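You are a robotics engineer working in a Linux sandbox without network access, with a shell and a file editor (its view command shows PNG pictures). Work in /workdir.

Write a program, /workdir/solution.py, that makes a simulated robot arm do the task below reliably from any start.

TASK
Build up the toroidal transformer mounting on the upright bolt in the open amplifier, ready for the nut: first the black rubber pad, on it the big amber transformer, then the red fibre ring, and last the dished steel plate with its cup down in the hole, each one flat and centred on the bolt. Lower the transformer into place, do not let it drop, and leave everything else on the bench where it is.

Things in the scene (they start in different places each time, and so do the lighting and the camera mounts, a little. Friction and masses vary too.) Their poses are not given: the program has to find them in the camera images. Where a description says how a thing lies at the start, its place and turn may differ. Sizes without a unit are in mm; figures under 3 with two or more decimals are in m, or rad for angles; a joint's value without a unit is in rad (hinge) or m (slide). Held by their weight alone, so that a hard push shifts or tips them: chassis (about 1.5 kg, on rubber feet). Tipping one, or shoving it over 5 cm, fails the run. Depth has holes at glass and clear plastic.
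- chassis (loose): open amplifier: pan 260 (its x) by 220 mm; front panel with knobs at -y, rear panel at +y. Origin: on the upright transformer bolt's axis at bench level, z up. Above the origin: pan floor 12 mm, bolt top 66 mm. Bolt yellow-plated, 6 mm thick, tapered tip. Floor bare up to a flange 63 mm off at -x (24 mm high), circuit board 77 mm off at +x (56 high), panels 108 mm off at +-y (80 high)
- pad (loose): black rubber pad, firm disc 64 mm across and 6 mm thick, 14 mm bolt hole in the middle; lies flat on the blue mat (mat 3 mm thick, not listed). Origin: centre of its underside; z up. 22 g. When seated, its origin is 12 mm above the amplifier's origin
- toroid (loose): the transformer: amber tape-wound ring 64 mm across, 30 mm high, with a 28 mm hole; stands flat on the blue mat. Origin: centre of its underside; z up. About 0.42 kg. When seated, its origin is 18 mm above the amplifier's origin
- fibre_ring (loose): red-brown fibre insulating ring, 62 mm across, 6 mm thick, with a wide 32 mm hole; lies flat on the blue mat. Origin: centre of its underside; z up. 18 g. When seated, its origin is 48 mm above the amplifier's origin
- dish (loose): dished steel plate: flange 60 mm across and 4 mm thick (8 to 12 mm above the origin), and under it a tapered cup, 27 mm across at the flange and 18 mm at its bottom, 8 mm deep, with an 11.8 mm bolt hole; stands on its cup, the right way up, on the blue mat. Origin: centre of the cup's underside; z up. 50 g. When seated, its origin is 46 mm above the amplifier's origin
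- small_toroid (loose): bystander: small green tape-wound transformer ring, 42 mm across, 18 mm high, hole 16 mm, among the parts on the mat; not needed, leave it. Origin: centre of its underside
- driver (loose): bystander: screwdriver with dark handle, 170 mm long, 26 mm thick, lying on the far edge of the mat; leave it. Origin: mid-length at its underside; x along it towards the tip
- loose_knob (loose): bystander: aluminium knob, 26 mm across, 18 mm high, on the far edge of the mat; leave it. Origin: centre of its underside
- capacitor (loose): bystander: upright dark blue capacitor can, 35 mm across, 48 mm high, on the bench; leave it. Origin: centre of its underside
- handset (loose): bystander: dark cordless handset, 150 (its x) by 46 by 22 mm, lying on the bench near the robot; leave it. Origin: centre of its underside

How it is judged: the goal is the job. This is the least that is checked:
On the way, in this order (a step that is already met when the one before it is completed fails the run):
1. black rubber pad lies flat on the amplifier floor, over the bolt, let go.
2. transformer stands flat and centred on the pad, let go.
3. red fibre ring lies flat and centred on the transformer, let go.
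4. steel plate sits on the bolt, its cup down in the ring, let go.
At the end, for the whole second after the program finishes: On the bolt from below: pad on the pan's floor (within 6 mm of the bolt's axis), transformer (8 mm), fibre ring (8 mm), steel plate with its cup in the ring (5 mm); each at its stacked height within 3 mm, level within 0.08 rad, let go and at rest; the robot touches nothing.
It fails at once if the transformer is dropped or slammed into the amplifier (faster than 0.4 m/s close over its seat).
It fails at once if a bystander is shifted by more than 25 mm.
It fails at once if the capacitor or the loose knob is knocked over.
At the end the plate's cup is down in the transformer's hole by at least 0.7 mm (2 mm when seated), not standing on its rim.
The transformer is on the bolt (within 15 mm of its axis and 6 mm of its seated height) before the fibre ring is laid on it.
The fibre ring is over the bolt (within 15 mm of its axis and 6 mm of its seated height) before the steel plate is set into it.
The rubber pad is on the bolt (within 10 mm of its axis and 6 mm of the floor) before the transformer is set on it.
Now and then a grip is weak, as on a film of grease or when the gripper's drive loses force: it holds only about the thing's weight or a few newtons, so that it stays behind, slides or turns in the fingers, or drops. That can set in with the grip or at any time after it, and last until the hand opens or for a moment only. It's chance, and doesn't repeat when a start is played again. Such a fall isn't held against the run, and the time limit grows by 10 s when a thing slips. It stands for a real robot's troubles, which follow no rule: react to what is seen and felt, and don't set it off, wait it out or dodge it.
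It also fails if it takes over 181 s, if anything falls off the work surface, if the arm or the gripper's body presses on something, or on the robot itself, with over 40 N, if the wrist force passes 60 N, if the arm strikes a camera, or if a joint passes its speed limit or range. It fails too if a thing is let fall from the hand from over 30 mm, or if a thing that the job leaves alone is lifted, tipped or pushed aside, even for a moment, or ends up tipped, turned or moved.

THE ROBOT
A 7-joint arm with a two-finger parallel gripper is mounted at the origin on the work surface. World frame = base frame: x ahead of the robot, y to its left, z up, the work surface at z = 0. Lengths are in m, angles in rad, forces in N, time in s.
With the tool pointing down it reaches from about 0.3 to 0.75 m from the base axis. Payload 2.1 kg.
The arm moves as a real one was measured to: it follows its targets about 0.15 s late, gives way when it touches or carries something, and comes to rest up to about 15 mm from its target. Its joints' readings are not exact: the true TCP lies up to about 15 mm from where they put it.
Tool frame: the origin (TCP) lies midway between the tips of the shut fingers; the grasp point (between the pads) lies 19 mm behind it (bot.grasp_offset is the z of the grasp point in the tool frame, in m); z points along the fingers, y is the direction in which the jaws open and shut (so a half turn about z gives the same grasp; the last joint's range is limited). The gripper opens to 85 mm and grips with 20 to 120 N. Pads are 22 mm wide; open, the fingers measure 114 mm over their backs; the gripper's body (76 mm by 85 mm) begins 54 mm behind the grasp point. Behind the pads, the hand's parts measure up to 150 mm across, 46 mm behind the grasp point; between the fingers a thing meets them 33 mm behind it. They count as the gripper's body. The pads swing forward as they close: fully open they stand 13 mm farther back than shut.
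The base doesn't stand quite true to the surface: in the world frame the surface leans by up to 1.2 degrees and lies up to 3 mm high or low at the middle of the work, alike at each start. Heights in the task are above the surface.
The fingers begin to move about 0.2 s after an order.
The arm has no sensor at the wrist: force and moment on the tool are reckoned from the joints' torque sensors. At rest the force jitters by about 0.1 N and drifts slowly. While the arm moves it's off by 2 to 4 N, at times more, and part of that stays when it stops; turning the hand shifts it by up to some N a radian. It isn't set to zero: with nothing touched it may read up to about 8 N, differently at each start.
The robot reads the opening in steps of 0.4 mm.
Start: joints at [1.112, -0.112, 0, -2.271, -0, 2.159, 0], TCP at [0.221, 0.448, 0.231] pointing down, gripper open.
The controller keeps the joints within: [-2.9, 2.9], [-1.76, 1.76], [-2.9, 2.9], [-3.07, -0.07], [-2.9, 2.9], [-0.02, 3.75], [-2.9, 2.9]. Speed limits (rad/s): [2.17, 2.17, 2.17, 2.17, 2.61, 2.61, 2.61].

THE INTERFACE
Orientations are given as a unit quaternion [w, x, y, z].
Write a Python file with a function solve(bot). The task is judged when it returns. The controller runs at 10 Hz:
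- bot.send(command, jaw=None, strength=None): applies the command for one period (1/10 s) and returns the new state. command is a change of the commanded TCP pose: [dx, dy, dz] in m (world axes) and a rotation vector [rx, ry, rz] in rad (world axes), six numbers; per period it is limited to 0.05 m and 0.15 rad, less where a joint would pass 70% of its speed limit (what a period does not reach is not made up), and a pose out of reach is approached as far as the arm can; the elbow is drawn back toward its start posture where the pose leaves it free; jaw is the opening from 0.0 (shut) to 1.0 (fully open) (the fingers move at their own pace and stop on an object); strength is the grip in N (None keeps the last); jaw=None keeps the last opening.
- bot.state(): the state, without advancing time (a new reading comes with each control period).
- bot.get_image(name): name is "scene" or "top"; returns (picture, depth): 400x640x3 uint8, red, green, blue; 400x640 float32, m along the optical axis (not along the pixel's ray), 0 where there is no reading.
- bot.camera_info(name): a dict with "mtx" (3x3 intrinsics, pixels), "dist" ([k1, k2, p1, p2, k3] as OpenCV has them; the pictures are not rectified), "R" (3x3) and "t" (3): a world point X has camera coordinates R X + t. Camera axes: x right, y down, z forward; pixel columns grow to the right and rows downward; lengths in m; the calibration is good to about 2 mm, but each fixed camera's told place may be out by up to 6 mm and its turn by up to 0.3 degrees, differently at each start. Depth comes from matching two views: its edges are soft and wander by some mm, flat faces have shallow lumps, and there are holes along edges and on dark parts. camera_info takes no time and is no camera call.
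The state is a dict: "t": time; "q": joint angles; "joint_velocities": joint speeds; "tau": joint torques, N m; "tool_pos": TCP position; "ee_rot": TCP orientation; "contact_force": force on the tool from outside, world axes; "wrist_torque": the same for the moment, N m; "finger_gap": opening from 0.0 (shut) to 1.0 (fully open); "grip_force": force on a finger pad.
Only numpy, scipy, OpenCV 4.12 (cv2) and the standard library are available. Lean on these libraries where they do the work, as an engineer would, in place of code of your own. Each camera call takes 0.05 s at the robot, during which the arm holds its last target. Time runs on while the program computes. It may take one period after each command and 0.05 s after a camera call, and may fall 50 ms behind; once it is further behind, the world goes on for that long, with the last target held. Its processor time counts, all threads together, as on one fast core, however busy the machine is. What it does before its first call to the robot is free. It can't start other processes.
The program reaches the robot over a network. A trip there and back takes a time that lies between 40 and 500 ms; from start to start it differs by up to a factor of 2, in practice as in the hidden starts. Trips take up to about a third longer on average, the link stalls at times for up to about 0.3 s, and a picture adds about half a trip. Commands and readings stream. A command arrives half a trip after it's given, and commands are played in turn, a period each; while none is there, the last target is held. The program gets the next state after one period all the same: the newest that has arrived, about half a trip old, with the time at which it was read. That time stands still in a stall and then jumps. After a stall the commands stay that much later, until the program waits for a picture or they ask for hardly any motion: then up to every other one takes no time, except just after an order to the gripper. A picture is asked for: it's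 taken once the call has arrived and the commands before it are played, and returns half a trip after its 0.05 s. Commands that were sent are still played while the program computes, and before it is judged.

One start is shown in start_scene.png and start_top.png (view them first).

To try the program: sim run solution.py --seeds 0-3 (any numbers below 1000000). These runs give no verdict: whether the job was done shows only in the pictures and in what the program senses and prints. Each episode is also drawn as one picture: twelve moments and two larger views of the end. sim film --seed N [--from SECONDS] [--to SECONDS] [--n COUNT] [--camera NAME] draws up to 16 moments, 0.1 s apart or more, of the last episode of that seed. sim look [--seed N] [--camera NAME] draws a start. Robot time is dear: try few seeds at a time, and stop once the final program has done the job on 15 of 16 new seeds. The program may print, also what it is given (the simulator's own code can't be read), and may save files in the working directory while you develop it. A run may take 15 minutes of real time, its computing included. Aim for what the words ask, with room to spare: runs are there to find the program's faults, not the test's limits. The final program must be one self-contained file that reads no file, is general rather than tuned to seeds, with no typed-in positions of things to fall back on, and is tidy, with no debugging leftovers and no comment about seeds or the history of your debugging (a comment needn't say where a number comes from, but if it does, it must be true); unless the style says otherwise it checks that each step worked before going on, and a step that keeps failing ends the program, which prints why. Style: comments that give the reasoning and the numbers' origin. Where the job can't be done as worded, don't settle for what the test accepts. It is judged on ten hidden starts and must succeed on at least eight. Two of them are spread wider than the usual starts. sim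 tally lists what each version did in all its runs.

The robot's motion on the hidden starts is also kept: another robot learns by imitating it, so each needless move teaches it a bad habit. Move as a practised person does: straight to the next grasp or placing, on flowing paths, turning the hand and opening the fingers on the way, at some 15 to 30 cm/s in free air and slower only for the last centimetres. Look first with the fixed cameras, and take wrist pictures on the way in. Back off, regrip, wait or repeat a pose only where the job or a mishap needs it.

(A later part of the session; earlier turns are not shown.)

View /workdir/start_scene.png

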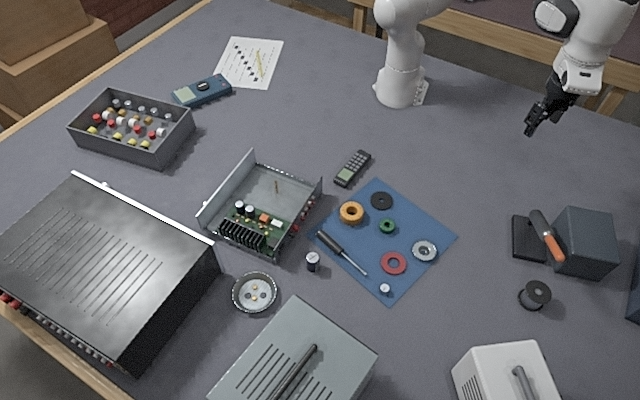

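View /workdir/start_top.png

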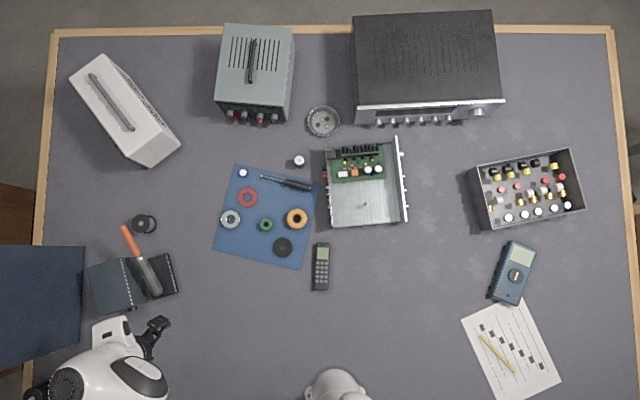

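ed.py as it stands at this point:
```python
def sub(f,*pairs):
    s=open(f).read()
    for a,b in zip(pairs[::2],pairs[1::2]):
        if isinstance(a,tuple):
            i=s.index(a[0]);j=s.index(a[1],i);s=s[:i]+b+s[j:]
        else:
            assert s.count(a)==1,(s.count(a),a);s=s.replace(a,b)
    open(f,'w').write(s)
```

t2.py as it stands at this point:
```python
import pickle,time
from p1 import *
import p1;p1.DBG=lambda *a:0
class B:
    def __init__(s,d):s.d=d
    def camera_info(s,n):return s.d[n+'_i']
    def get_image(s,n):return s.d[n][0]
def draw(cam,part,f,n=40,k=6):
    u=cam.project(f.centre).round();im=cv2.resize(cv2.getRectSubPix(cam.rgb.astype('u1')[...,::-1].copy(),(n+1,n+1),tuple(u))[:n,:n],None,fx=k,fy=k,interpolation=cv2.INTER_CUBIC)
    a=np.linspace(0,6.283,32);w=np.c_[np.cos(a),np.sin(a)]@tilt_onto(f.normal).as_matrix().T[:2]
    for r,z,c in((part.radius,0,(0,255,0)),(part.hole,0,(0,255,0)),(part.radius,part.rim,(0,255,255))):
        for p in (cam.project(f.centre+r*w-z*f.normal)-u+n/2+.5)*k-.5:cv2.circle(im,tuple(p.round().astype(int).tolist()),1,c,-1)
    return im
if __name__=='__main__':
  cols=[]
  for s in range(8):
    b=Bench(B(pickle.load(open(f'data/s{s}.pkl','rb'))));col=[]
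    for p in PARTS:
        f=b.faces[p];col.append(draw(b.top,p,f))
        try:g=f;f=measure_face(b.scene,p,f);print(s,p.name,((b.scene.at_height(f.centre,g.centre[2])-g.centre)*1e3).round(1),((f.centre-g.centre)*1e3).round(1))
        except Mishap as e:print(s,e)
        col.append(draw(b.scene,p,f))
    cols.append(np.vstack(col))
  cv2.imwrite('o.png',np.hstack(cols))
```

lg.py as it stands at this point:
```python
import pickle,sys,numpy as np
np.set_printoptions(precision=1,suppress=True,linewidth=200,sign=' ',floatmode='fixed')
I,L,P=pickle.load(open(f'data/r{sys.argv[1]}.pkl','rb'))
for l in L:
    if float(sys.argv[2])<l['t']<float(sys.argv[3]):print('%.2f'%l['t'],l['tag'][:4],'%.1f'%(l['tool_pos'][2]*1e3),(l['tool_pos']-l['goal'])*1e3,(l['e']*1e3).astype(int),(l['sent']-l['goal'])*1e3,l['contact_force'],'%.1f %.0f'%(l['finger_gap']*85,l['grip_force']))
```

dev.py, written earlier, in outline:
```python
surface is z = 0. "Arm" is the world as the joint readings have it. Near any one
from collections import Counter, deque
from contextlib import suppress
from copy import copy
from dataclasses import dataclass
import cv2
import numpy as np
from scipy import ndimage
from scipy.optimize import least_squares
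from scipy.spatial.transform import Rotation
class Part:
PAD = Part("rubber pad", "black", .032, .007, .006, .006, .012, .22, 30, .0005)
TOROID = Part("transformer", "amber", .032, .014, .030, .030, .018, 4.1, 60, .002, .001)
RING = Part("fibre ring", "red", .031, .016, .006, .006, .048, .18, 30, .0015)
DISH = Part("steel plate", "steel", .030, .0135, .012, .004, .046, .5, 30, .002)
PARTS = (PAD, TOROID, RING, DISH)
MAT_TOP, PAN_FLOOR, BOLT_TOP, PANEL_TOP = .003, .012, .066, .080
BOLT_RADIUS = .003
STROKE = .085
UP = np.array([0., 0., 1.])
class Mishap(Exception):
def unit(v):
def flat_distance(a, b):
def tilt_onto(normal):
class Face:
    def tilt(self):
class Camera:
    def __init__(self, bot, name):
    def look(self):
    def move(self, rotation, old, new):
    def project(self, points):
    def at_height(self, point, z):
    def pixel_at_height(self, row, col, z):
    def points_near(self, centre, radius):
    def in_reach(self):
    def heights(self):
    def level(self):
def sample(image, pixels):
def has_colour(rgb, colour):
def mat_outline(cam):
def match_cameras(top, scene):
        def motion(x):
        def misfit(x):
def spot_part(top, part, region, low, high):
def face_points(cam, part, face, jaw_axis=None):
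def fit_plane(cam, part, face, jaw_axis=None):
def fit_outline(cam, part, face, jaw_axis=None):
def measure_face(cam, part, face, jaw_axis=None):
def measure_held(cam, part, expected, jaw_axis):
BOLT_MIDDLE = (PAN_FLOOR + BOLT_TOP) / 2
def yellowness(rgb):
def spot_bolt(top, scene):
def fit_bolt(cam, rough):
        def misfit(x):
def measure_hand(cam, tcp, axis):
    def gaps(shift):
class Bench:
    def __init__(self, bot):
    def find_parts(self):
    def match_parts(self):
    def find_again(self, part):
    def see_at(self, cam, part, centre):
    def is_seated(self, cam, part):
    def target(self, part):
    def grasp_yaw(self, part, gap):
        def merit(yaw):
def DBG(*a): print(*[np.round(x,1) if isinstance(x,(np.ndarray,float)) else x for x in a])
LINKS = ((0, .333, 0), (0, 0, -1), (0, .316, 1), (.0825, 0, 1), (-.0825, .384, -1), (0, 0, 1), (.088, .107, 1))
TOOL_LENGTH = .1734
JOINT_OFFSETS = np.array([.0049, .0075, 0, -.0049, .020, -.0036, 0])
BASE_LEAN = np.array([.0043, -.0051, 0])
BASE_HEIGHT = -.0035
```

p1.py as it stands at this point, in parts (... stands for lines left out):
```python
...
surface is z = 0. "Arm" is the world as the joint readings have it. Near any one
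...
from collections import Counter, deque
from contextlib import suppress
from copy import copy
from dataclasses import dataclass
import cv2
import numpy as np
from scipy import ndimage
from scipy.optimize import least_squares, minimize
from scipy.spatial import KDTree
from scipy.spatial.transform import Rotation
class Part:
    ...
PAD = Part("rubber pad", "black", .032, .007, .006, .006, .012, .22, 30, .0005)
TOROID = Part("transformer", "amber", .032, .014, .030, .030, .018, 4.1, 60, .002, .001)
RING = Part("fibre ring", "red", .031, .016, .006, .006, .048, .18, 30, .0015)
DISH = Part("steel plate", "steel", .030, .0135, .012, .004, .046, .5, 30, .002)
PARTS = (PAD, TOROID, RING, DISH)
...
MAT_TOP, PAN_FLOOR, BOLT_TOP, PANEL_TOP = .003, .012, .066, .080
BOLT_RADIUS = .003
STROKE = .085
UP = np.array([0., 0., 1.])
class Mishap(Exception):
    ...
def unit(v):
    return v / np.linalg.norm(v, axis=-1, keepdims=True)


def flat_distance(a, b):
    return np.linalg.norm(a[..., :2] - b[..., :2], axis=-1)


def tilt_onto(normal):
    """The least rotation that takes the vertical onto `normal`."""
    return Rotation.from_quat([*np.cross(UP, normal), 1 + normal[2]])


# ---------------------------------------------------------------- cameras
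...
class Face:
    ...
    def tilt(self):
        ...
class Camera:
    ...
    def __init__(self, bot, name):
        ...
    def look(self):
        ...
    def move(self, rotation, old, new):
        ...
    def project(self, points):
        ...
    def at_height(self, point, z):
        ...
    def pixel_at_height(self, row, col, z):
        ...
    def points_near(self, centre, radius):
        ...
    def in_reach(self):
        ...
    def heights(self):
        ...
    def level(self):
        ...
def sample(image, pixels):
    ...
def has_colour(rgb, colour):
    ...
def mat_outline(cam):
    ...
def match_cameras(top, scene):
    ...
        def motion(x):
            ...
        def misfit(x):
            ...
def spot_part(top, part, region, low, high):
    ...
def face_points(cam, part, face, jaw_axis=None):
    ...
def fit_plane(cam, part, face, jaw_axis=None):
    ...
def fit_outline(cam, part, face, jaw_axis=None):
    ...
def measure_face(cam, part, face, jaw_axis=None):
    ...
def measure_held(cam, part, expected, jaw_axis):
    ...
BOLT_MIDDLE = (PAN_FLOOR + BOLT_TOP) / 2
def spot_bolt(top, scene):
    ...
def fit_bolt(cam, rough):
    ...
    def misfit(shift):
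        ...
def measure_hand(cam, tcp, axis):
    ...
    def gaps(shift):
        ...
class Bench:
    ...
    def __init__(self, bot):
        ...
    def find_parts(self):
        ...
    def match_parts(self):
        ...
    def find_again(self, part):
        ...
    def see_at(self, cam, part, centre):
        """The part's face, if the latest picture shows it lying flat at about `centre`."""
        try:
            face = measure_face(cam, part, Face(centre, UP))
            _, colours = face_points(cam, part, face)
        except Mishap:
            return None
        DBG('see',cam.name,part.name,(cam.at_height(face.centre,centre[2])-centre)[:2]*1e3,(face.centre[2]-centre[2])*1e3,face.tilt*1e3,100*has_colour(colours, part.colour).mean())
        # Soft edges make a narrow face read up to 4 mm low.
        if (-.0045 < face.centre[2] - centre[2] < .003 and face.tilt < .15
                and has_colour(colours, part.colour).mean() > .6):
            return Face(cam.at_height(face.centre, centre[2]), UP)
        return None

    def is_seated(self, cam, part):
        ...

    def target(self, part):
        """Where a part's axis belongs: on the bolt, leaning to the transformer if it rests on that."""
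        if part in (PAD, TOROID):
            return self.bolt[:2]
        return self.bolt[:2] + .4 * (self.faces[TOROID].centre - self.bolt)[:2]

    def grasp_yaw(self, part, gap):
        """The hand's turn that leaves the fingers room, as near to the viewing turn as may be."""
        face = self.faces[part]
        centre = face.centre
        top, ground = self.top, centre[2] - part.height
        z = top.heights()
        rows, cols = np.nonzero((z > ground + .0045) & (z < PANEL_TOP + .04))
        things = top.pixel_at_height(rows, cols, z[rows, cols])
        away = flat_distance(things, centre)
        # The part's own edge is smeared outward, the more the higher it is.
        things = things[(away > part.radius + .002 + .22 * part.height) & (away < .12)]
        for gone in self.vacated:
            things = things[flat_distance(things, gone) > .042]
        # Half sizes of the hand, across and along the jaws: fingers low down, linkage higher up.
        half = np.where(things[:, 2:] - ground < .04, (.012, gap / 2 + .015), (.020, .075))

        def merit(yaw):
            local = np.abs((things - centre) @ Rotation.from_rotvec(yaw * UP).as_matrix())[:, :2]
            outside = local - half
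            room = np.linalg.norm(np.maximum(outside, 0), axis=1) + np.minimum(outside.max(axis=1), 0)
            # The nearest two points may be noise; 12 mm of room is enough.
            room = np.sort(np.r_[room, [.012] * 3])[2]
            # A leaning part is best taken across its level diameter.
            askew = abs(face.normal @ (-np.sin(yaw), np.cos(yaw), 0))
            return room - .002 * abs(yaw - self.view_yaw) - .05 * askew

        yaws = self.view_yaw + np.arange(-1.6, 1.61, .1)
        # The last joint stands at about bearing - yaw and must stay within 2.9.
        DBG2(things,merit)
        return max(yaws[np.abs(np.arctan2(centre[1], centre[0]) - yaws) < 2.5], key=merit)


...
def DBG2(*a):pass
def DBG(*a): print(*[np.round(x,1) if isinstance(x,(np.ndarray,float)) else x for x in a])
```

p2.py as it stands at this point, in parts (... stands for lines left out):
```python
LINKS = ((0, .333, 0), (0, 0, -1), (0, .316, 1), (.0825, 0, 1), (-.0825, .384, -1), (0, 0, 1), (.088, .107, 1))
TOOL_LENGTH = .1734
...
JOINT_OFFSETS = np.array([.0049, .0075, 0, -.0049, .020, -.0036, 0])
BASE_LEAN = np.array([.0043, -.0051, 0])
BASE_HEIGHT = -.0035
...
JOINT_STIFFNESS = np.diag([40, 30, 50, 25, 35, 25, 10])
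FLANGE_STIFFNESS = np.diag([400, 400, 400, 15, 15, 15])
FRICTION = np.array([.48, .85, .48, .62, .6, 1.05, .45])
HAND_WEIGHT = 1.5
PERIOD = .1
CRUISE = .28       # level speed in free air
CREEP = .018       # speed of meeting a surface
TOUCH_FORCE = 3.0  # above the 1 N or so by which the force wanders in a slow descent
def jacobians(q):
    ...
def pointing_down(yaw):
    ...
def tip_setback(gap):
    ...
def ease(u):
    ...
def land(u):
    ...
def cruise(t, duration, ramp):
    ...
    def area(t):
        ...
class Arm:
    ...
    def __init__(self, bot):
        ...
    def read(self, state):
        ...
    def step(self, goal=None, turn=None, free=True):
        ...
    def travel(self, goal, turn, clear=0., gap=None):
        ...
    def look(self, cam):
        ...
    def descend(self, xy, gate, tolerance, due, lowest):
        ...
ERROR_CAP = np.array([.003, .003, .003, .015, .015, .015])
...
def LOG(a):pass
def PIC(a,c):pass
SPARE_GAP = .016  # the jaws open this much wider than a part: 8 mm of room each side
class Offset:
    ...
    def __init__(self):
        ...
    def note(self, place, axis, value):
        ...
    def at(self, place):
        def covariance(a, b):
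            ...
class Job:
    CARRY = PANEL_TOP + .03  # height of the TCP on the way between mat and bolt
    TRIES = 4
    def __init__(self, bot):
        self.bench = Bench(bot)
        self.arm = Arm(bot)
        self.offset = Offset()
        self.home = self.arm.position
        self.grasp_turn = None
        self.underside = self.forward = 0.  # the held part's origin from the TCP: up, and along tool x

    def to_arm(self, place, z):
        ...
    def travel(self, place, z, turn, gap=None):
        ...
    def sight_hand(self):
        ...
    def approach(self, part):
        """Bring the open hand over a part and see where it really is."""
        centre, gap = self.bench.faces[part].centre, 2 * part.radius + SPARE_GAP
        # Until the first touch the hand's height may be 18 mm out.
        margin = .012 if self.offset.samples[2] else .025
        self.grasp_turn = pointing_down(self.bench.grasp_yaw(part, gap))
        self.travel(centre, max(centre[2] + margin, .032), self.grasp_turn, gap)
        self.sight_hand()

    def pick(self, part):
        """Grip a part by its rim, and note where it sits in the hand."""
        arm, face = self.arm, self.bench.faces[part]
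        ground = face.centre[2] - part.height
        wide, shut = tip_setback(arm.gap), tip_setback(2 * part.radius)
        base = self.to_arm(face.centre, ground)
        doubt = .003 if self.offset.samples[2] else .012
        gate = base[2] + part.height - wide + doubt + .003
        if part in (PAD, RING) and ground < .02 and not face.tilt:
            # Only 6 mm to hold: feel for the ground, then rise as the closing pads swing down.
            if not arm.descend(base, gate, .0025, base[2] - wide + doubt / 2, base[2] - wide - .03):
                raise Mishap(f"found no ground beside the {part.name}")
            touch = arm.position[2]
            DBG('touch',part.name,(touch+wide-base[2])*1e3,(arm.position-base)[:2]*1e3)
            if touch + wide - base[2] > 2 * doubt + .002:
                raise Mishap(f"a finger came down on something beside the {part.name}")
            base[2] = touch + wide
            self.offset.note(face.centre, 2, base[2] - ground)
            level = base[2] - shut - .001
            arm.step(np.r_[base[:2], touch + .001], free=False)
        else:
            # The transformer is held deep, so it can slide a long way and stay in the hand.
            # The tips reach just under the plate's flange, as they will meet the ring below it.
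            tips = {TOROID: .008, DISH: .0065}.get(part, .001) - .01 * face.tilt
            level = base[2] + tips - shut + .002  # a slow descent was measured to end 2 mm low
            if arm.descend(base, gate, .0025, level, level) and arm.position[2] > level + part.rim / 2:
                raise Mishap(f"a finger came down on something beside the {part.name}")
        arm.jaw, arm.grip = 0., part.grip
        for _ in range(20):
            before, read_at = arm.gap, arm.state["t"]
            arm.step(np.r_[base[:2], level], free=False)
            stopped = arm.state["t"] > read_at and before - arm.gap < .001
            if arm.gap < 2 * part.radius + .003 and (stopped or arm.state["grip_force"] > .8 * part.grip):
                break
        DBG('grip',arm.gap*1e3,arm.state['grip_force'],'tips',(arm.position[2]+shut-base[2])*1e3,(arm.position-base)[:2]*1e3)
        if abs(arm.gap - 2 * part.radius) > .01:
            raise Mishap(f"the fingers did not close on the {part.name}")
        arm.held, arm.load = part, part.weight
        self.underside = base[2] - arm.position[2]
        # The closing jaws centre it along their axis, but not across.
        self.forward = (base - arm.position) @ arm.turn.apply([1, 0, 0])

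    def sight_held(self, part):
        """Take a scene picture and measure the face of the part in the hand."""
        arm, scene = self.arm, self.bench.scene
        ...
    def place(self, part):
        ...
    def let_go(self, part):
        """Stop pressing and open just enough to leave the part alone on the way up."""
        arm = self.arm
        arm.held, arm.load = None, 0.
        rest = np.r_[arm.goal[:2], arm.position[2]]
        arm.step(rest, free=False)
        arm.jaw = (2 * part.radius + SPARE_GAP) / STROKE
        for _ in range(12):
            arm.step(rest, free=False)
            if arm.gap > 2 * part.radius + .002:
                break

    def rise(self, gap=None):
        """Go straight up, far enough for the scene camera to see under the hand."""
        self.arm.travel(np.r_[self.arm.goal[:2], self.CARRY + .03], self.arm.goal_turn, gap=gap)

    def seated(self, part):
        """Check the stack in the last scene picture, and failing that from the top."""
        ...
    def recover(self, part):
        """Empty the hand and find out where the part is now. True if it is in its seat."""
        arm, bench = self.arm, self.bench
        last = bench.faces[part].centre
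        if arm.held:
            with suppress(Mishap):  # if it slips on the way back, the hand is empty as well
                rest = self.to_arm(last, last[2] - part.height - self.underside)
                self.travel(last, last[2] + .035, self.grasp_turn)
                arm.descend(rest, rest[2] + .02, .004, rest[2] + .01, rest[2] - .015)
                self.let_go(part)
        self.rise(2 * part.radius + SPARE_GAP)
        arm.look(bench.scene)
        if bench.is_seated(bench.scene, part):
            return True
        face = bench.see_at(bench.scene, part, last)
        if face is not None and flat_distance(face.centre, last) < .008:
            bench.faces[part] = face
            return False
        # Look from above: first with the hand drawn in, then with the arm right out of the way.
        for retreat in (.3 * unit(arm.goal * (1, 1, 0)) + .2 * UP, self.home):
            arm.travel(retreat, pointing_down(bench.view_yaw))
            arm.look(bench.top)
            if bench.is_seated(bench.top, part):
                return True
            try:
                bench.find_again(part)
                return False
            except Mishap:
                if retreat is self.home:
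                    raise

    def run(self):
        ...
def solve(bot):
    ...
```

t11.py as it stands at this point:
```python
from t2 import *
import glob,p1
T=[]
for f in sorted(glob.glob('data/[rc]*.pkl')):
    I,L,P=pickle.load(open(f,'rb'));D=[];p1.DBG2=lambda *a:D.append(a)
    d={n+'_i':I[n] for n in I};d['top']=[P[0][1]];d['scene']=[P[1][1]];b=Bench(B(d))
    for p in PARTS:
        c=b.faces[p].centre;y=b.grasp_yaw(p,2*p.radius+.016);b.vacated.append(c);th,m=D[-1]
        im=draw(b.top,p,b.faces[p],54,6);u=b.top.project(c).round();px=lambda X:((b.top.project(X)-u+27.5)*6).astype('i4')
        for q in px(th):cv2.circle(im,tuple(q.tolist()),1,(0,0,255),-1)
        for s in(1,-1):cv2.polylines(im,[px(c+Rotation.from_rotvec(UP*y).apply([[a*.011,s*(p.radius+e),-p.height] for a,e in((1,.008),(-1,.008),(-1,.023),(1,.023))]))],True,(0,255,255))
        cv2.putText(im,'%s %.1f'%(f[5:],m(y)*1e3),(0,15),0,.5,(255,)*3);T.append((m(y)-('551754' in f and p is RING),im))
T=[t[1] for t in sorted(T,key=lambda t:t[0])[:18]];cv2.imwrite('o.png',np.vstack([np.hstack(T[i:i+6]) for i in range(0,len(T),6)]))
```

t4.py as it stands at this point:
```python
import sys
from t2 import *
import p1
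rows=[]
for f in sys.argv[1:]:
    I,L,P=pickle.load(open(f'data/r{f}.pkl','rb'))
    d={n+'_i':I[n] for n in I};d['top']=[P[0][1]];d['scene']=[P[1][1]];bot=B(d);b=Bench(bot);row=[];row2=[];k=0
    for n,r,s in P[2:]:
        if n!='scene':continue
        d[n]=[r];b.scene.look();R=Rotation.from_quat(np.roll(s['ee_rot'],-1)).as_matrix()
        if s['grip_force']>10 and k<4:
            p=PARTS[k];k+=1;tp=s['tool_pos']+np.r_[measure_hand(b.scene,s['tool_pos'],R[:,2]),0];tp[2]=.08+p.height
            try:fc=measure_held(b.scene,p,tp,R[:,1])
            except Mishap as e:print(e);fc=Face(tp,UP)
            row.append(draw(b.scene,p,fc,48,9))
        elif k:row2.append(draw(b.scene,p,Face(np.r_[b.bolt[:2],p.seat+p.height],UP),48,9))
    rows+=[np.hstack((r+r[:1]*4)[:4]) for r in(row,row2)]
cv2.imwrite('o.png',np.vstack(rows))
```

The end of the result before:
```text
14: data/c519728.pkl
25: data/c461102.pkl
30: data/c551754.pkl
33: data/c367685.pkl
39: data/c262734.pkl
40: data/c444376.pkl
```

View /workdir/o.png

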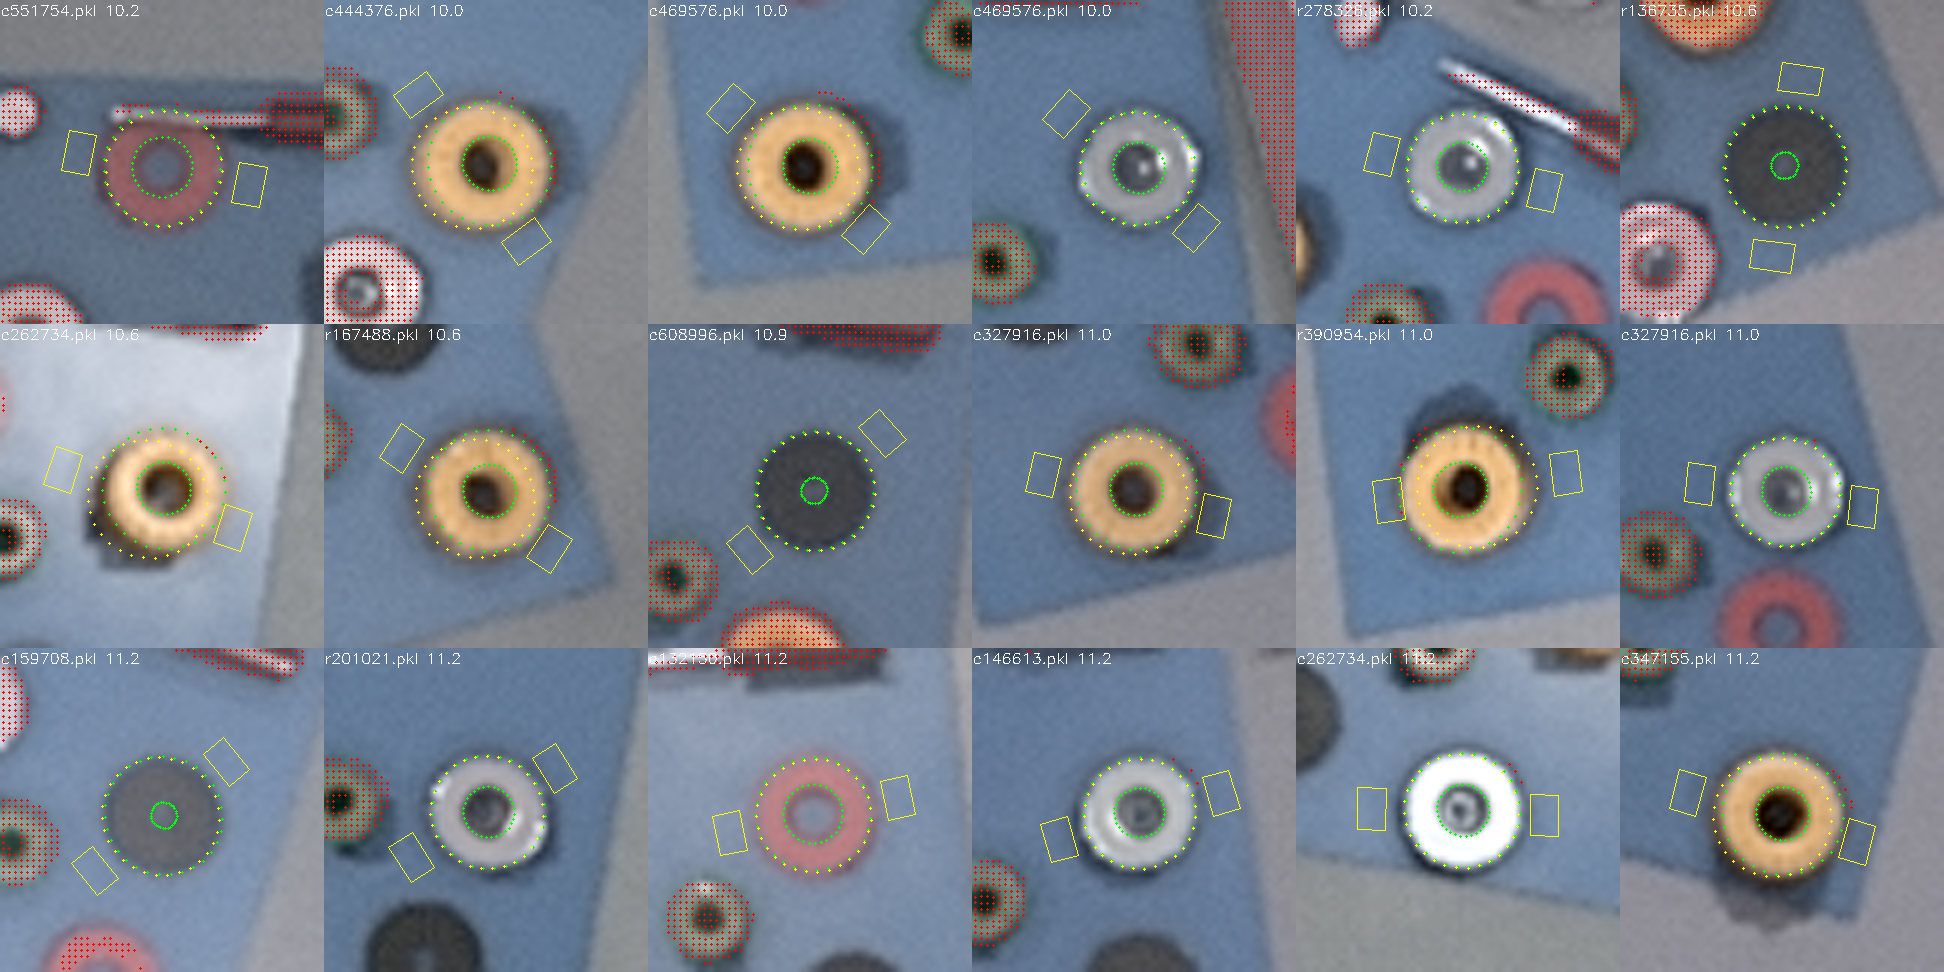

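```bash
cd /workdir; cat > e11.py <<'E'
from ed import sub
sub('p1.py',
('    def grasp_yaw','WL,WY='),'''    def neighbours(self, part):
        """Points on whatever stands near a loose part or over it, from the centre of its face."""
        top, centre = self.top, self.faces[part].centre
        z = top.heights()
        rows, cols = np.nonzero((z > centre[2] - part.height + .0045) & (z < PANEL_TOP + .04))
        things = top.pixel_at_height(rows, cols, z[rows, cols])
        # The part's own edge is smeared outward, the more the higher it is.
        away = np.minimum(flat_distance(things, centre), flat_distance(top.at_height(things, centre[2]), centre))
        own = away < part.radius + .002 + .22 * part.height
        own &= (things - centre) @ self.faces[part].normal < .003
        things = things[~own & (away < .12)]
        for gone in self.vacated:
            things = things[flat_distance(top.at_height(things, gone[2]), gone) > .04]
        # The thin parts hardly show in the depth, so their known rims are added.
        rims = [self.faces[other].centre + other.radius * circle(48) for other in (PAD, RING)
                if PARTS.index(other) > PARTS.index(part)]
        return np.vstack([things, *rims]) - centre

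    def plan_grasp(self, part, gap):
        """The hand's yaw for gripping a part, and how to slide the part before lifting it."""
        face, things = self.faces[part], self.neighbours(part)
        # Half sizes of the hand, across and along the jaws: fingers low down, linkage higher up.
        half = np.where(things[:, 2:] + part.height < .04, (.012, gap / 2 + .015), (.020, .075))

        def hand_room(yaw, slide, enough):
            outside = np.abs((things - slide) @ Rotation.from_rotvec(yaw * UP).as_matrix())[:, :2] - half
            return least(np.linalg.norm(np.maximum(outside, 0), axis=1) + np.minimum(outside.max(axis=1), 0), enough)

        def yaw_merit(yaw):
            """Room first, then little turning; a leaning part is taken across its level diameter."""
            askew = abs(face.normal @ (-np.sin(yaw), np.cos(yaw), 0))
            return hand_room(yaw, 0, .012) - .002 * abs(yaw - self.view_yaw) - .05 * askew

        yaws = self.view_yaw + np.arange(-1.6, 1.61, .1)
        # The last joint stands at about bearing - yaw and must stay within 2.9.
        yaw = max(yaws[np.abs(np.arctan2(face.centre[1], face.centre[0]) - yaws) < 2.5], key=yaw_merit)

        # A thin part can lie partly under the screwdriver's shaft, and would lift it.
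        over = things[:, 2] > .003
        if part not in (PAD, RING) or face.centre[2] > .012 or face.tilt \\
                or least(flat_distance(things[over], UP), 1) > part.radius + .004:
            return yaw, np.zeros(3)

        def slide_merit(slide):
            """Get out from under it by the shortest way that pushes nothing else."""
            room = flat_distance(things, slide) - part.radius
            return (least(room[over], .008) + least(room[~over], .004) + hand_room(yaw, slide, .004)
                    - .1 * np.linalg.norm(slide))

        return yaw, max((length * way for length in np.arange(.004, .035, .003) for way in circle(16)), key=slide_merit)


''',
'def tilt_onto','''def circle(n):
    """n level unit vectors, evenly spread."""
    angles = np.linspace(0, 2 * np.pi, n, endpoint=False)
    return np.c_[np.cos(angles), np.sin(angles), np.zeros(n)]


def least(distances, enough):
    """The smallest distance, up to `enough`; two are passed over as possible noise."""
    return np.sort(np.r_[distances, [enough] * 3])[2]


def tilt_onto''',
'(-.0045 < face','(-.004 - part.dip < face')
sub('p2.py',
'        self.grasp_turn = pointing_down(self.bench.grasp_yaw(part, gap))','        yaw, self.slide = self.bench.plan_grasp(part, gap)\n        self.grasp_turn = pointing_down(yaw)',
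'self.grasp_turn = None','self.grasp_turn = self.slide = None',
'DISH: .0065','DISH: .006',
'[1, 0, 0])\n','''[1, 0, 0])
        if self.slide.any():
            DBG('slide',self.slide*1e3)
            arm.travel(np.r_[base[:2], arm.position[2]] + self.slide, arm.goal_turn)
''',
'''        self.arm.travel(np.r_[self.arm.goal[:2], self.CARRY + .03], self.arm.goal_turn, gap=gap)''',
'''        if self.arm.goal[2] < self.CARRY + .02:
            self.arm.travel(np.r_[self.arm.goal[:2], self.CARRY + .03], self.arm.goal_turn)''',
'def rise(self, gap=None)','def rise(self)',
'        self.rise(2 * part.radius + SPARE_GAP)\n','        arm.jaw = (2 * part.radius + SPARE_GAP) / STROKE\n        self.rise()\n')
E
python3 e11.py; cat > t12.py <<'E'
from t2 import *
import glob
for f in sorted(glob.glob('data/[rc]*.pkl')):
    I,L,P=pickle.load(open(f,'rb'))
    d={n+'_i':I[n] for n in I};d['top']=[P[0][1]];d['scene']=[P[1][1]];b=Bench(B(d));o=[]
    for p in PARTS:
        y,s=b.plan_grasp(p,2*p.radius+.016);b.vacated.append(b.faces[p].centre);o.append('%.1f'%(y-b.view_yaw)+(str((s*1e3).round()) if s.any() else ''))
    print(f[5:],*o,end=' | ')
E
python3 t12.py;cat p1.py p2.py dbg.py > dev.py; sim run dev.py --seeds 8,14,25,30,40 | grep -v '  hand'
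```

```text
c132150.pkl 0.0 0.0 -0.4 0.0 | c146613.pkl 0.0 -0.3 0.0 0.0 | c159708.pkl 0.4 0.0 0.0 0.0 | c224761.pkl 0.0 0.1 0.2 0.0 | c262734.pkl 0.0 0.4 0.0 0.0 | c275783.pkl 0.0 0.0 0.0 0.0 | c327916.pkl 0.0 0.0 0.0 -0.4 | c347155.pkl 0.0 0.0 0.0 0.0 | c367685.pkl 0.0 0.3 0.0 0.0 | c389215.pkl 0.0 0.0 0.0 0.0 | c399169.pkl -0.1 0.0 0.0 0.0 | c418913.pkl 0.0 -0.1 0.0 0.0 | c424000.pkl -0.1 0.0 -0.1 0.0 | c444376.pkl 0.0 0.2 0.0 0.0 | c461102.pkl 0.0 -0.1 0.0 0.0 | c469576.pkl 0.5[-16. -16.   0.] 0.0 0.0 -1.0 | c475769.pkl 0.0 0.0 0.0 0.0 | c476450.pkl 0.0 0.0 0.0 0.0 | c487168.pkl 0.0 -0.1 0.0 0.0 | c497876.pkl 0.0 0.0 0.0 0.0 | c504045.pkl 0.0 0.3 0.0 0.0 | c519275.pkl 0.0 0.0 0.0 0.0 | c519728.pkl 0.0 0.0 -0.1 0.0 | c536216.pkl 0.0 0.0 0.0 0.0 | c551754.pkl 0.0 0.0 -0.9[-13.   0.   0.] 0.0 | c570987.pkl 0.0 0.0 0.0 0.0 | c608996.pkl -0.1 0.0 0.0 0.0 | c639025.pkl 0.0 0.0 0.0 0.0 | c671247.pkl 0.0 0.0 0.0 0.0 | c75422.pkl 0.0 0.3 0.0 0.0 | r136735.pkl 0.7 0.0 0.0 0.0 | r167488.pkl 0.0 0.0 0.0 0.0 | r201021.pkl 0.7[11. 26.  0.] 0.0 0.0 0.4 | r240346.pkl 0.0 0.0 0.0 -0.2 | r276168.pkl 0.0 0.0 0.0 0.0 | r278326.pkl 0.0 0.0 0.0 -0.9 | r355748.pkl 0.0 0.0 0.0 0.0 | r382090.pkl 0.0 0.0 0.0 0.0 | r390954.pkl 0.0 -0.4 0.0 0.0 | r590732.pkl 0.0 0.1 0.0 0.0 | r774982.pkl 1.0[ 0. 25.  0.] 0.0 -0.4 0.0 | seed 8: ran (55.85 s, 0.47 s of it while the program computed)
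  peaks (forces smoothed over 0.04 s; joint_speed as a share of its limit): {'wrist_N': 18.65, 'joint_speed': 0.39}
  printed:
    match [ 0.8 -1.2  0.8 -2.2  0.6 -1.8]
    spot 12 99.5781 12.487688 5
    bolt [ 436.6 -263.4   39. ] 0.2 -1.1
    touch rubber pad -0.8 [-0.6 -0.3]
    grip 60.6 32.5 tips 1.6 [-0.1  1.6]
    held rubber pad [-3.4 -3.2] 0.9 0.0
    move [1.5 3. ]
    down True [ 0.7 -0.9 -0.6] 13.3
    see scene rubber pad [1.8 1.2] -0.7 0.0 100.0
    grip 61.7 67.0 tips 6.2 [ 0.8 -0.1]
    held transformer [-1.6 -1.4] -0.4 0.0
    move [1.  3.8]
    down True [-1.2 -1.   1. ] 25.9
    see scene transformer [2.2 3.8] -2.2 0.0 100.0
    touch fibre ring 0.3 [ 2.  -0.6]
    grip 59.6 32.3 tips 0.5 [ 1.6 -1.2]
    held fibre ring [ 0.7 -2. ] -2.6 0.0
    move [0.9 3.6]
    down True [-0.5 -0.1  0.2] 39.4
    see scene fibre ring [0.2 3.8] -0.3 0.0 100.0
    grip 57.8 31.6 tips 3.3 [ 2.8 -1.5]
    held steel plate [0.8 1.2] -3.6 0.0
    move [4.9 6. ]
    down True [-1.6 -1.2  2.2] 52.1
    see scene steel plate [1.  3.8] -2.6 0.0 100.0
    The stack is ready for the nut.
    data/r240346.pkl 54.3833
seed 14: ran (58.3 s, 0.58 s of it while the program computed)
  peaks (forces smoothed over 0.04 s; joint_speed as a share of its limit): {'wrist_N': 16.19, 'joint_speed': 0.5}
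  printed:
    match [ 1.6 -0.4  1.2  1.   1.8 -0. ]
    spot 26 36.860016 7.7135825 0
    bolt [457.7 295.3  39. ] -0.4 0.9
    touch rubber pad -0.2 [ 0.1 -1.9]
    grip 60.6 32.5 tips 1.6 [ 1.3 -0.6]
    held rubber pad [-1.1  2.5] 1.9 0.0
    move [ 0.  -2.7]
    down True [ 1.3  0.9 -1.1] 15.0
    see scene rubber pad [2.6 1.2] 0.7 0.0 100.0
    grip 62.7 66.2 tips 8.9 [ 0.7 -0.4]
    held transformer [1.3 2.4] 0.0 0.0
    move [-2.1 -4. ]
    down True [0.2 0.  0.7] 26.8
    see scene transformer [-0.4 -0.4] -0.6 0.0 100.0
    touch fibre ring 0.1 [0.7 1.5]
    grip 59.9 32.4 tips 0.6 [ 0.2 -1.6]
    held fibre ring [-0.3  2.1] 0.4 0.0
    move [-1.5 -3.7]
    down True [ 1.6 -0.4  1. ] 38.7
    see scene fibre ring [-0.2  0.4] -0.2 0.0 100.0
    grip 57.8 31.7 tips 6.0 [0.3 1.3]
    At 44.7 s: the steel plate slipped out of the fingers.
    see scene steel plate [4.6 1.2] -4.2 0.0 0.0
    see scene steel plate [2.  0.6] -3.1 0.0 100.0
    grip 56.8 32.0 tips 7.0 [ 2.1 -0.3]
    held steel plate [2.  1.7] -0.4 0.0
    move [-0.1 -0.8]
    down True [1.3 0.1 2.1] 54.6
    see scene steel plate [ 1.6 -0.8] -1.8 0.0 100.0
    The stack is ready for the nut.
    data/r519728.pkl 56.8417
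seed 25: ran (53.41 s, 0.47 s of it while the program computed)
  peaks (forces smoothed over 0.04 s; joint_speed as a share of its limit): {'wrist_N': 14.25, 'joint_speed': 0.4}
  printed:
    match [2.4 2.6 1.2 1.6 1.8 1.8]
    spot 15 54.406723 11.159437 6
    bolt [ 459.  -287.9   39. ] 5.5 0.8
    touch rubber pad -0.6 [-0.8  1.2]
    grip 60.6 32.4 tips 1.9 [-0.8  1.1]
    held rubber pad [-2.4 -0.8] 1.9 0.0
    move [3.2 4.6]
    down True [ 0.1  0.8 -0.8] 12.8
    see scene rubber pad [0.6 3. ] 0.0 0.0 94.3
    grip 62.7 66.2 tips 8.4 [ 1.2 -0.5]
    held transformer [-0.3  1.1] 1.0 0.0
    move [-1.4 -1. ]
    down True [0.2 0.6 1.1] 24.6
    see scene transformer [-1.4  1. ] -4.2 0.0 100.0
    touch fibre ring 0.1 [2.  0.6]
    grip 59.9 32.4 tips 1.5 [ 2.3 -0.6]
    held fibre ring [-3.9  1.7] 0.2 0.0
    move [0.3 0.2]
    down True [ 1.1  0.7 -0. ] 36.5
    see scene fibre ring [-1.4 -0.4] -2.9 0.0 100.0
    grip 57.1 32.0 tips 8.8 [ 1.6 -2. ]
    held steel plate [1.2 2.8] -2.4 0.0
    move [-2.9 -1.4]
    down True [ 0.9 -0.   1. ] 49.7
    see scene steel plate [-0.8  2. ] -3.3 0.0 100.0
    The stack is ready for the nut.
    data/r461102.pkl 51.9417
seed 30: ran (49.21 s, 0.37 s of it while the program computed)
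  peaks (forces smoothed over 0.04 s; joint_speed as a share of its limit): {'wrist_N': 12.72, 'joint_speed': 0.46}
  printed:
    match [0.2 2.4 1.  0.4 0.8 1.2]
    spot 21 56.77357 13.204836 7
    bolt [ 451.6 -223.4   39. ] 2.4 0.8
    touch rubber pad -0.9 [0.9 1.2]
    grip 61.3 32.6 tips 1.9 [1.  0.8]
    held rubber pad [-3.3 -3.7] 1.4 0.0
    move [1.1 5.1]
    down True [ 1.6 -0.8 -0.7] 11.6
    see scene rubber pad [1.6 1.8] -0.7 0.0 100.0
    grip 62.4 67.6 tips 7.9 [ 0.4 -0.9]
    held transformer [ 0.2 -0.4] -0.5 0.0
    move [-0.7  2.8]
    down True [ 0.4 -0.8  0.9] 21.8
    see scene transformer [-0.  1.] -2.9 0.0 100.0
    touch fibre ring 0.4 [ 1.3 -1.5]
    grip 60.3 32.5 tips 0.7 [1.7 3. ]
    slide [-13.   0.   0.]
    held fibre ring [0.1 1.6] -2.3 0.0
    move [-2.1 -0.5]
    down True [ 0.1 -0.5  0.3] 34.3
    see scene fibre ring [0.  0.4] -3.3 0.0 100.0
    grip 57.1 30.5 tips 4.4 [ 1.4 -1.3]
    held steel plate [3.7 0.8] -0.8 0.0
    move [-2.   3.2]
    down True [-0.3 -0.9  4.9] 45.5
    see scene steel plate [-1.   0.8] -3.3 0.0 100.0
    The stack is ready for the nut.
    data/r551754.pkl 47.8
seed 40: ran (53.49 s, 0.48 s of it while the program computed)
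  peaks (forces smoothed over 0.04 s; joint_speed as a share of its limit): {'wrist_N': 12.28, 'joint_speed': 0.44}
  printed:
    match [ 2.   2.6  2.2  2.   0.8 -0.4]
    spot 30 57.605038 7.3913746 3
    bolt [429.9 356.3  39. ] 2.7 -2.2
    touch rubber pad -0.7 [1.5 0.4]
    grip 60.6 32.0 tips 1.5 [1.5 2.6]
    held rubber pad [-1.6  0.8] 0.5 0.0
    move [-1.  -3.1]
    down True [ 0.9  1.2 -0.2] 13.4
    see scene rubber pad [1.2 0. ] 1.4 0.0 99.6
    grip 62.7 69.0 tips 8.4 [1.7 1. ]
    held transformer [-1.2 -1.6] 1.1 0.0
    move [-0.9 -0.3]
    down True [0.4 0.3 0.4] 25.8
    see scene transformer [-0.6  1.8] -1.0 0.0 100.0
    touch fibre ring 0.5 [2.1 1.1]
    grip 59.6 31.7 tips 0.4 [ 0.9 -2.3]
    held fibre ring [-0.6  1.2] 1.1 0.0
    move [-1.1 -1. ]
    down True [ 1.9 -0.7  0.5] 37.6
    see scene fibre ring [-1.8  0.4] -1.1 0.0 100.0
    grip 57.1 31.8 tips 4.1 [ 0.6 -0.1]
    held steel plate [3.1 1.6] 0.6 0.0
    move [-5.9 -1.8]
    down True [1.3 0.3 4.2] 49.9
    see scene steel plate [-0.6 -0.6] -2.0 0.0 100.0
    The stack is ready for the nut.
    data/r444376.pkl 52.0667
seed 8 drawn, picture: /workdir/pics/film_55_8.png
seed 14 drawn, picture: /workdir/pics/film_55_14.png
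seed 25 drawn, picture: /workdir/pics/film_55_25.png
seed 30 drawn, picture: /workdir/pics/film_55_30.png
seed 40 drawn, picture: /workdir/pics/film_55_40.png
5 run
```

```bash
cd /workdir; python3 lg.py 519728 43 47; cat > e12.py <<'E'
from ed import sub
sub('p1.py',
'        own &= (things - centre) @ self.faces[part].normal < .003\n','''        # Within its outline, only what is both higher and of another colour is not the part.
        colours = top.rgb[rows, cols]
        if own.any():
            alike = np.linalg.norm(colours - np.median(colours[own], axis=0), axis=1) < 35
            own &= alike | (away < part.hole + .005) | ((things - centre) @ self.faces[part].normal < .003)
''')
sub('p2.py','            level = base[2] + tips - shut + .002  # a slow descent was measured to end 2 mm low\n',
'''            # The arm will settle about as far below its goal as it has just now.
            level = base[2] + tips - shut + np.clip(.8 * (arm.goal[2] - arm.position[2]), 0, .004)
''')
E
python3 e12.py; python3 t12.py | tr '|' '\n' | grep '\['; cat > t13.py <<'E'
import pickle,sys,cv2,numpy as np
from dev import *
for f in '240346 519728 461102 551754 444376 382090 355748 136735'.split():
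    I,L,P=pickle.load(open(f'data/r{f}.pkl','rb'));a=Arm.__new__(Arm);o=[]
    def z(l):a.read(l);return a.position[2]
    for i in range(1,len(L)):
        if L[i]['tag']=='descend' and L[i-1]['tag']!='descend':h=L[i-1]['goal'][2]-z(L[i])
        if L[i]['tag']=='pick' and L[i-1]['tag']!='pick' and L[i]['goal'][2]==L[i-1]['goal'][2]:o.append((h*1e3,(L[i]['goal'][2]-z(L[i+4]))*1e3))
    print(np.round(o,1).tolist())
I,L,P=pickle.load(open('data/r551754.pkl','rb'));S=[p[1][0] for p in P if p[0]=='scene']
cv2.imwrite('o.png',cv2.resize(np.hstack([a[130:330,180:500,::-1] for a in(S[0],S[-1],cv2.absdiff(S[0],S[-1]))]),None,fx=2,fy=2))
E
python3 t13.py
```

View /workdir/o.png

```text
43.06 desc 35.6 [ 6.0 -4.4 20.6] [ 3 -1  3] [11.4 -4.4  6.0] [ 1.3  0.6  0.4] 76.0 0
43.16 desc 32.5 [ 5.7 -4.1 20.6] [ 3  0  4] [11.0 -4.4  6.0] [ 1.4  1.5  1.1] 76.0 0
43.25 desc 27.3 [ 5.3 -3.9 17.6] [ 3  0  4] [10.6 -4.8  6.0] [ 1.8 -0.0  0.7] 76.0 0
43.36 desc 20.6 [ 4.7 -3.9 12.7] [ 2  0  4] [10.4 -5.3  6.0] [ 1.2  0.6  0.2] 76.0 0
43.47 desc 16.0 [ 4.5 -3.8  9.9] [ 1  0  3] [10.9 -5.6  6.0] [ 1.2  0.5  0.5] 76.0 0
43.56 desc 14.2 [ 4.5 -3.8  9.6] [ 0  0  2] [11.9 -5.9  6.0] [ 1.0  0.1  0.6] 76.0 0
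43.67 pick 13.2 [ 4.7 -3.8  8.6] [ 1  0  1] [11.9 -5.9  6.0] [ 1.0  0.3  0.3] 76.0 0
43.77 pick 12.3 [ 4.8 -3.8  7.7] [ 1 -1  0] [11.9 -5.9  6.0] [ 1.3  0.3  0.5] 76.0 0
43.87 pick 11.0 [ 4.8 -3.8  6.4] [ 2 -2  0] [11.9 -5.9  6.0] [ 1.4  0.4 -0.0] 76.0 0
43.96 pick 10.3 [ 5.0 -3.8  5.7] [ 3 -2 -1] [11.9 -5.9  6.0] [ 1.3  0.3 -0.4] 72.5 0
44.07 pick 10.3 [ 5.5 -3.7  5.6] [ 4 -3 -2] [11.9 -5.9  6.0] [-2.7  0.7  8.6] 57.8 32
44.17 trav 11.0 [ 6.6 -3.8  2.3] [ 5 -5 -3] [ 1.6 -4.6 14.9] [ 0.8  0.9  0.4] 57.5 32
44.27 trav 10.8 [ 6.6 -3.6 -8.7] [ 6 -5 -4] [-0.9 -4.7 15.1] [ 1.1  0.9  0.6] 57.5 19
44.37 trav 10.9 [  6.7  -3.7 -24.2] [ 6 -5 -3] [-1.5 -4.7 15.2] [ 0.6  1.5 -0.2] 58.2 1
44.47 trav 13.2 [  7.1  -5.4 -39.9] [ 2 -2  0] [-1.6 -4.8 15.3] [ 2.1  1.3 -2.0] 58.2 1
44.57 trav 21.8 [  8.8 -12.1 -49.6] [ 0  0  2] [-1.8 -4.9 15.3] [ 0.1  1.6 -3.0] 51.2 0
44.67 trav 37.3 [ 12.9 -26.0 -50.8] [ 0  0  4] [-2.0 -5.0 15.3] [ 1.3  0.3 -2.0] 35.7 0
44.68 trav 40.4 [ 13.0 -26.0 -51.6] [ 0  0  4] [-2.9 -5.0 14.4] [ 1.3  0.3 -1.7] 33.3 0
44.87 trav 78.2 [ 13.1 -21.3 -23.6] [ 3  1  5] [-3.2 -5.0 14.6] [ 0.8 -0.6 -0.5] 3.9 0
44.97 trav 96.2 [ 11.7 -10.4 -18.3] [ 7  3  5] [-4.0 -5.3 14.5] [ 1.6  2.8  1.0] 0.0 0
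45.07 trav 104.5 [  8.1  -2.2 -22.6] [ 7  4  7] [-4.4 -5.6 14.3] [ 1.6  4.1  0.5] 0.0 0
45.17 trav 105.6 [  4.7  -1.6 -31.0] [ 6  7  6] [-4.6 -5.9 14.2] [ 0.6  2.7 -1.0] 6.0 0
45.26 trav 108.4 [  4.2  -2.5 -31.6] [ 5  7  6] [-4.6 -6.1 14.2] [ 0.7  2.6 -1.5] 19.6 0
45.35 trav 116.4 [  4.0  -3.0 -23.6] [ 4  5  5] [ 0.8 -7.5 12.7] [ 0.2  2.1 -0.9] 33.3 0
45.47 trav 133.0 [ 3.8 -3.1 -7.0] [ 2  1  5] [ 3.7 -8.3 12.1] [ 1.7  0.7 -0.3] 50.5 0
45.57 trav 146.0 [ 2.6 -3.1  6.0] [ 2 -1  4] [ 4.4 -8.9 11.8] [ 1.1 -0.2  0.2] 65.2 0
45.64 trav 151.7 [ 2.2 -3.2 11.7] [ 1 -3  4] [ 6.3 -9.7 11.2] [ 0.3  0.1  0.4] 75.0 0
45.76 trav 152.8 [ 2.1 -4.1 12.8] [ 0 -4  2] [  6.4 -10.1  10.2] [ 0.9  0.6 -0.4] 76.0 0
45.86 trav 151.7 [ 1.2 -4.7 11.7] [-1 -3  1] [ 3.2 -9.6 10.6] [ 0.8  0.9 -0.0] 76.0 0
45.97 trav 151.2 [ 1.1 -5.3 11.2] [-2 -2  0] [ 3.5 -9.4 10.4] [ 1.0  1.0  0.3] 76.0 0
46.48 trav 147.4 [ 4.5 -7.2  7.4] [-3  1 -1] [ 3.6 -8.6 10.4] [ 0.8  0.8 -0.1] 76.0 0
46.59 trav 147.6 [ 4.4 -6.5  7.6] [-3  1 -1] [ 4.1 -8.1 10.3] [ 0.7  1.0 -0.1] 76.0 0
46.70 trav 147.5 [ 3.9 -4.8  7.5] [-2  1 -1] [ 4.0 -7.9 10.3] [ 0.8  0.9 -0.2] 76.0 0
46.78 trav 147.6 [ 3.0 -1.8  7.6] [-2  1 -1] [ 3.8 -8.1 10.4] [ 0.7  0.9 -0.2] 76.0 0
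46.90 trav 147.8 [ 1.7  1.2  7.8] [-2  0 -3] [ 3.8 -8.0 10.4] [ 0.9  1.5 -0.5] 76.0 0
46.99 trav 148.1 [ 0.5  3.4  8.5] [-1  0 -5] [ 3.8 -8.0 10.4] [ 0.9  1.3 -0.6] 76.0 0
 c551754.pkl 0.0 0.0 -0.9[-13.   0.   0.] 0.0 
 r551754.pkl 0.0 0.0 -0.9[-13.   0.   0.] 0.0 
[[5.0, 4.6], [4.9, 4.8]]
[[1.4, 1.7], [2.6, 2.0], [0.6, 1.5]]
[[3.4, 2.7], [4.8, -0.1]]
[[4.0, 2.1], [4.1, 3.6]]
[[4.3, 1.6], [3.4, 4.3]]
[[2.2, 2.7], [0.5, 0.9]]
[[4.2, 4.2], [3.5, 3.6]]
[[4.6, 3.6], [4.1, 2.8]]
```

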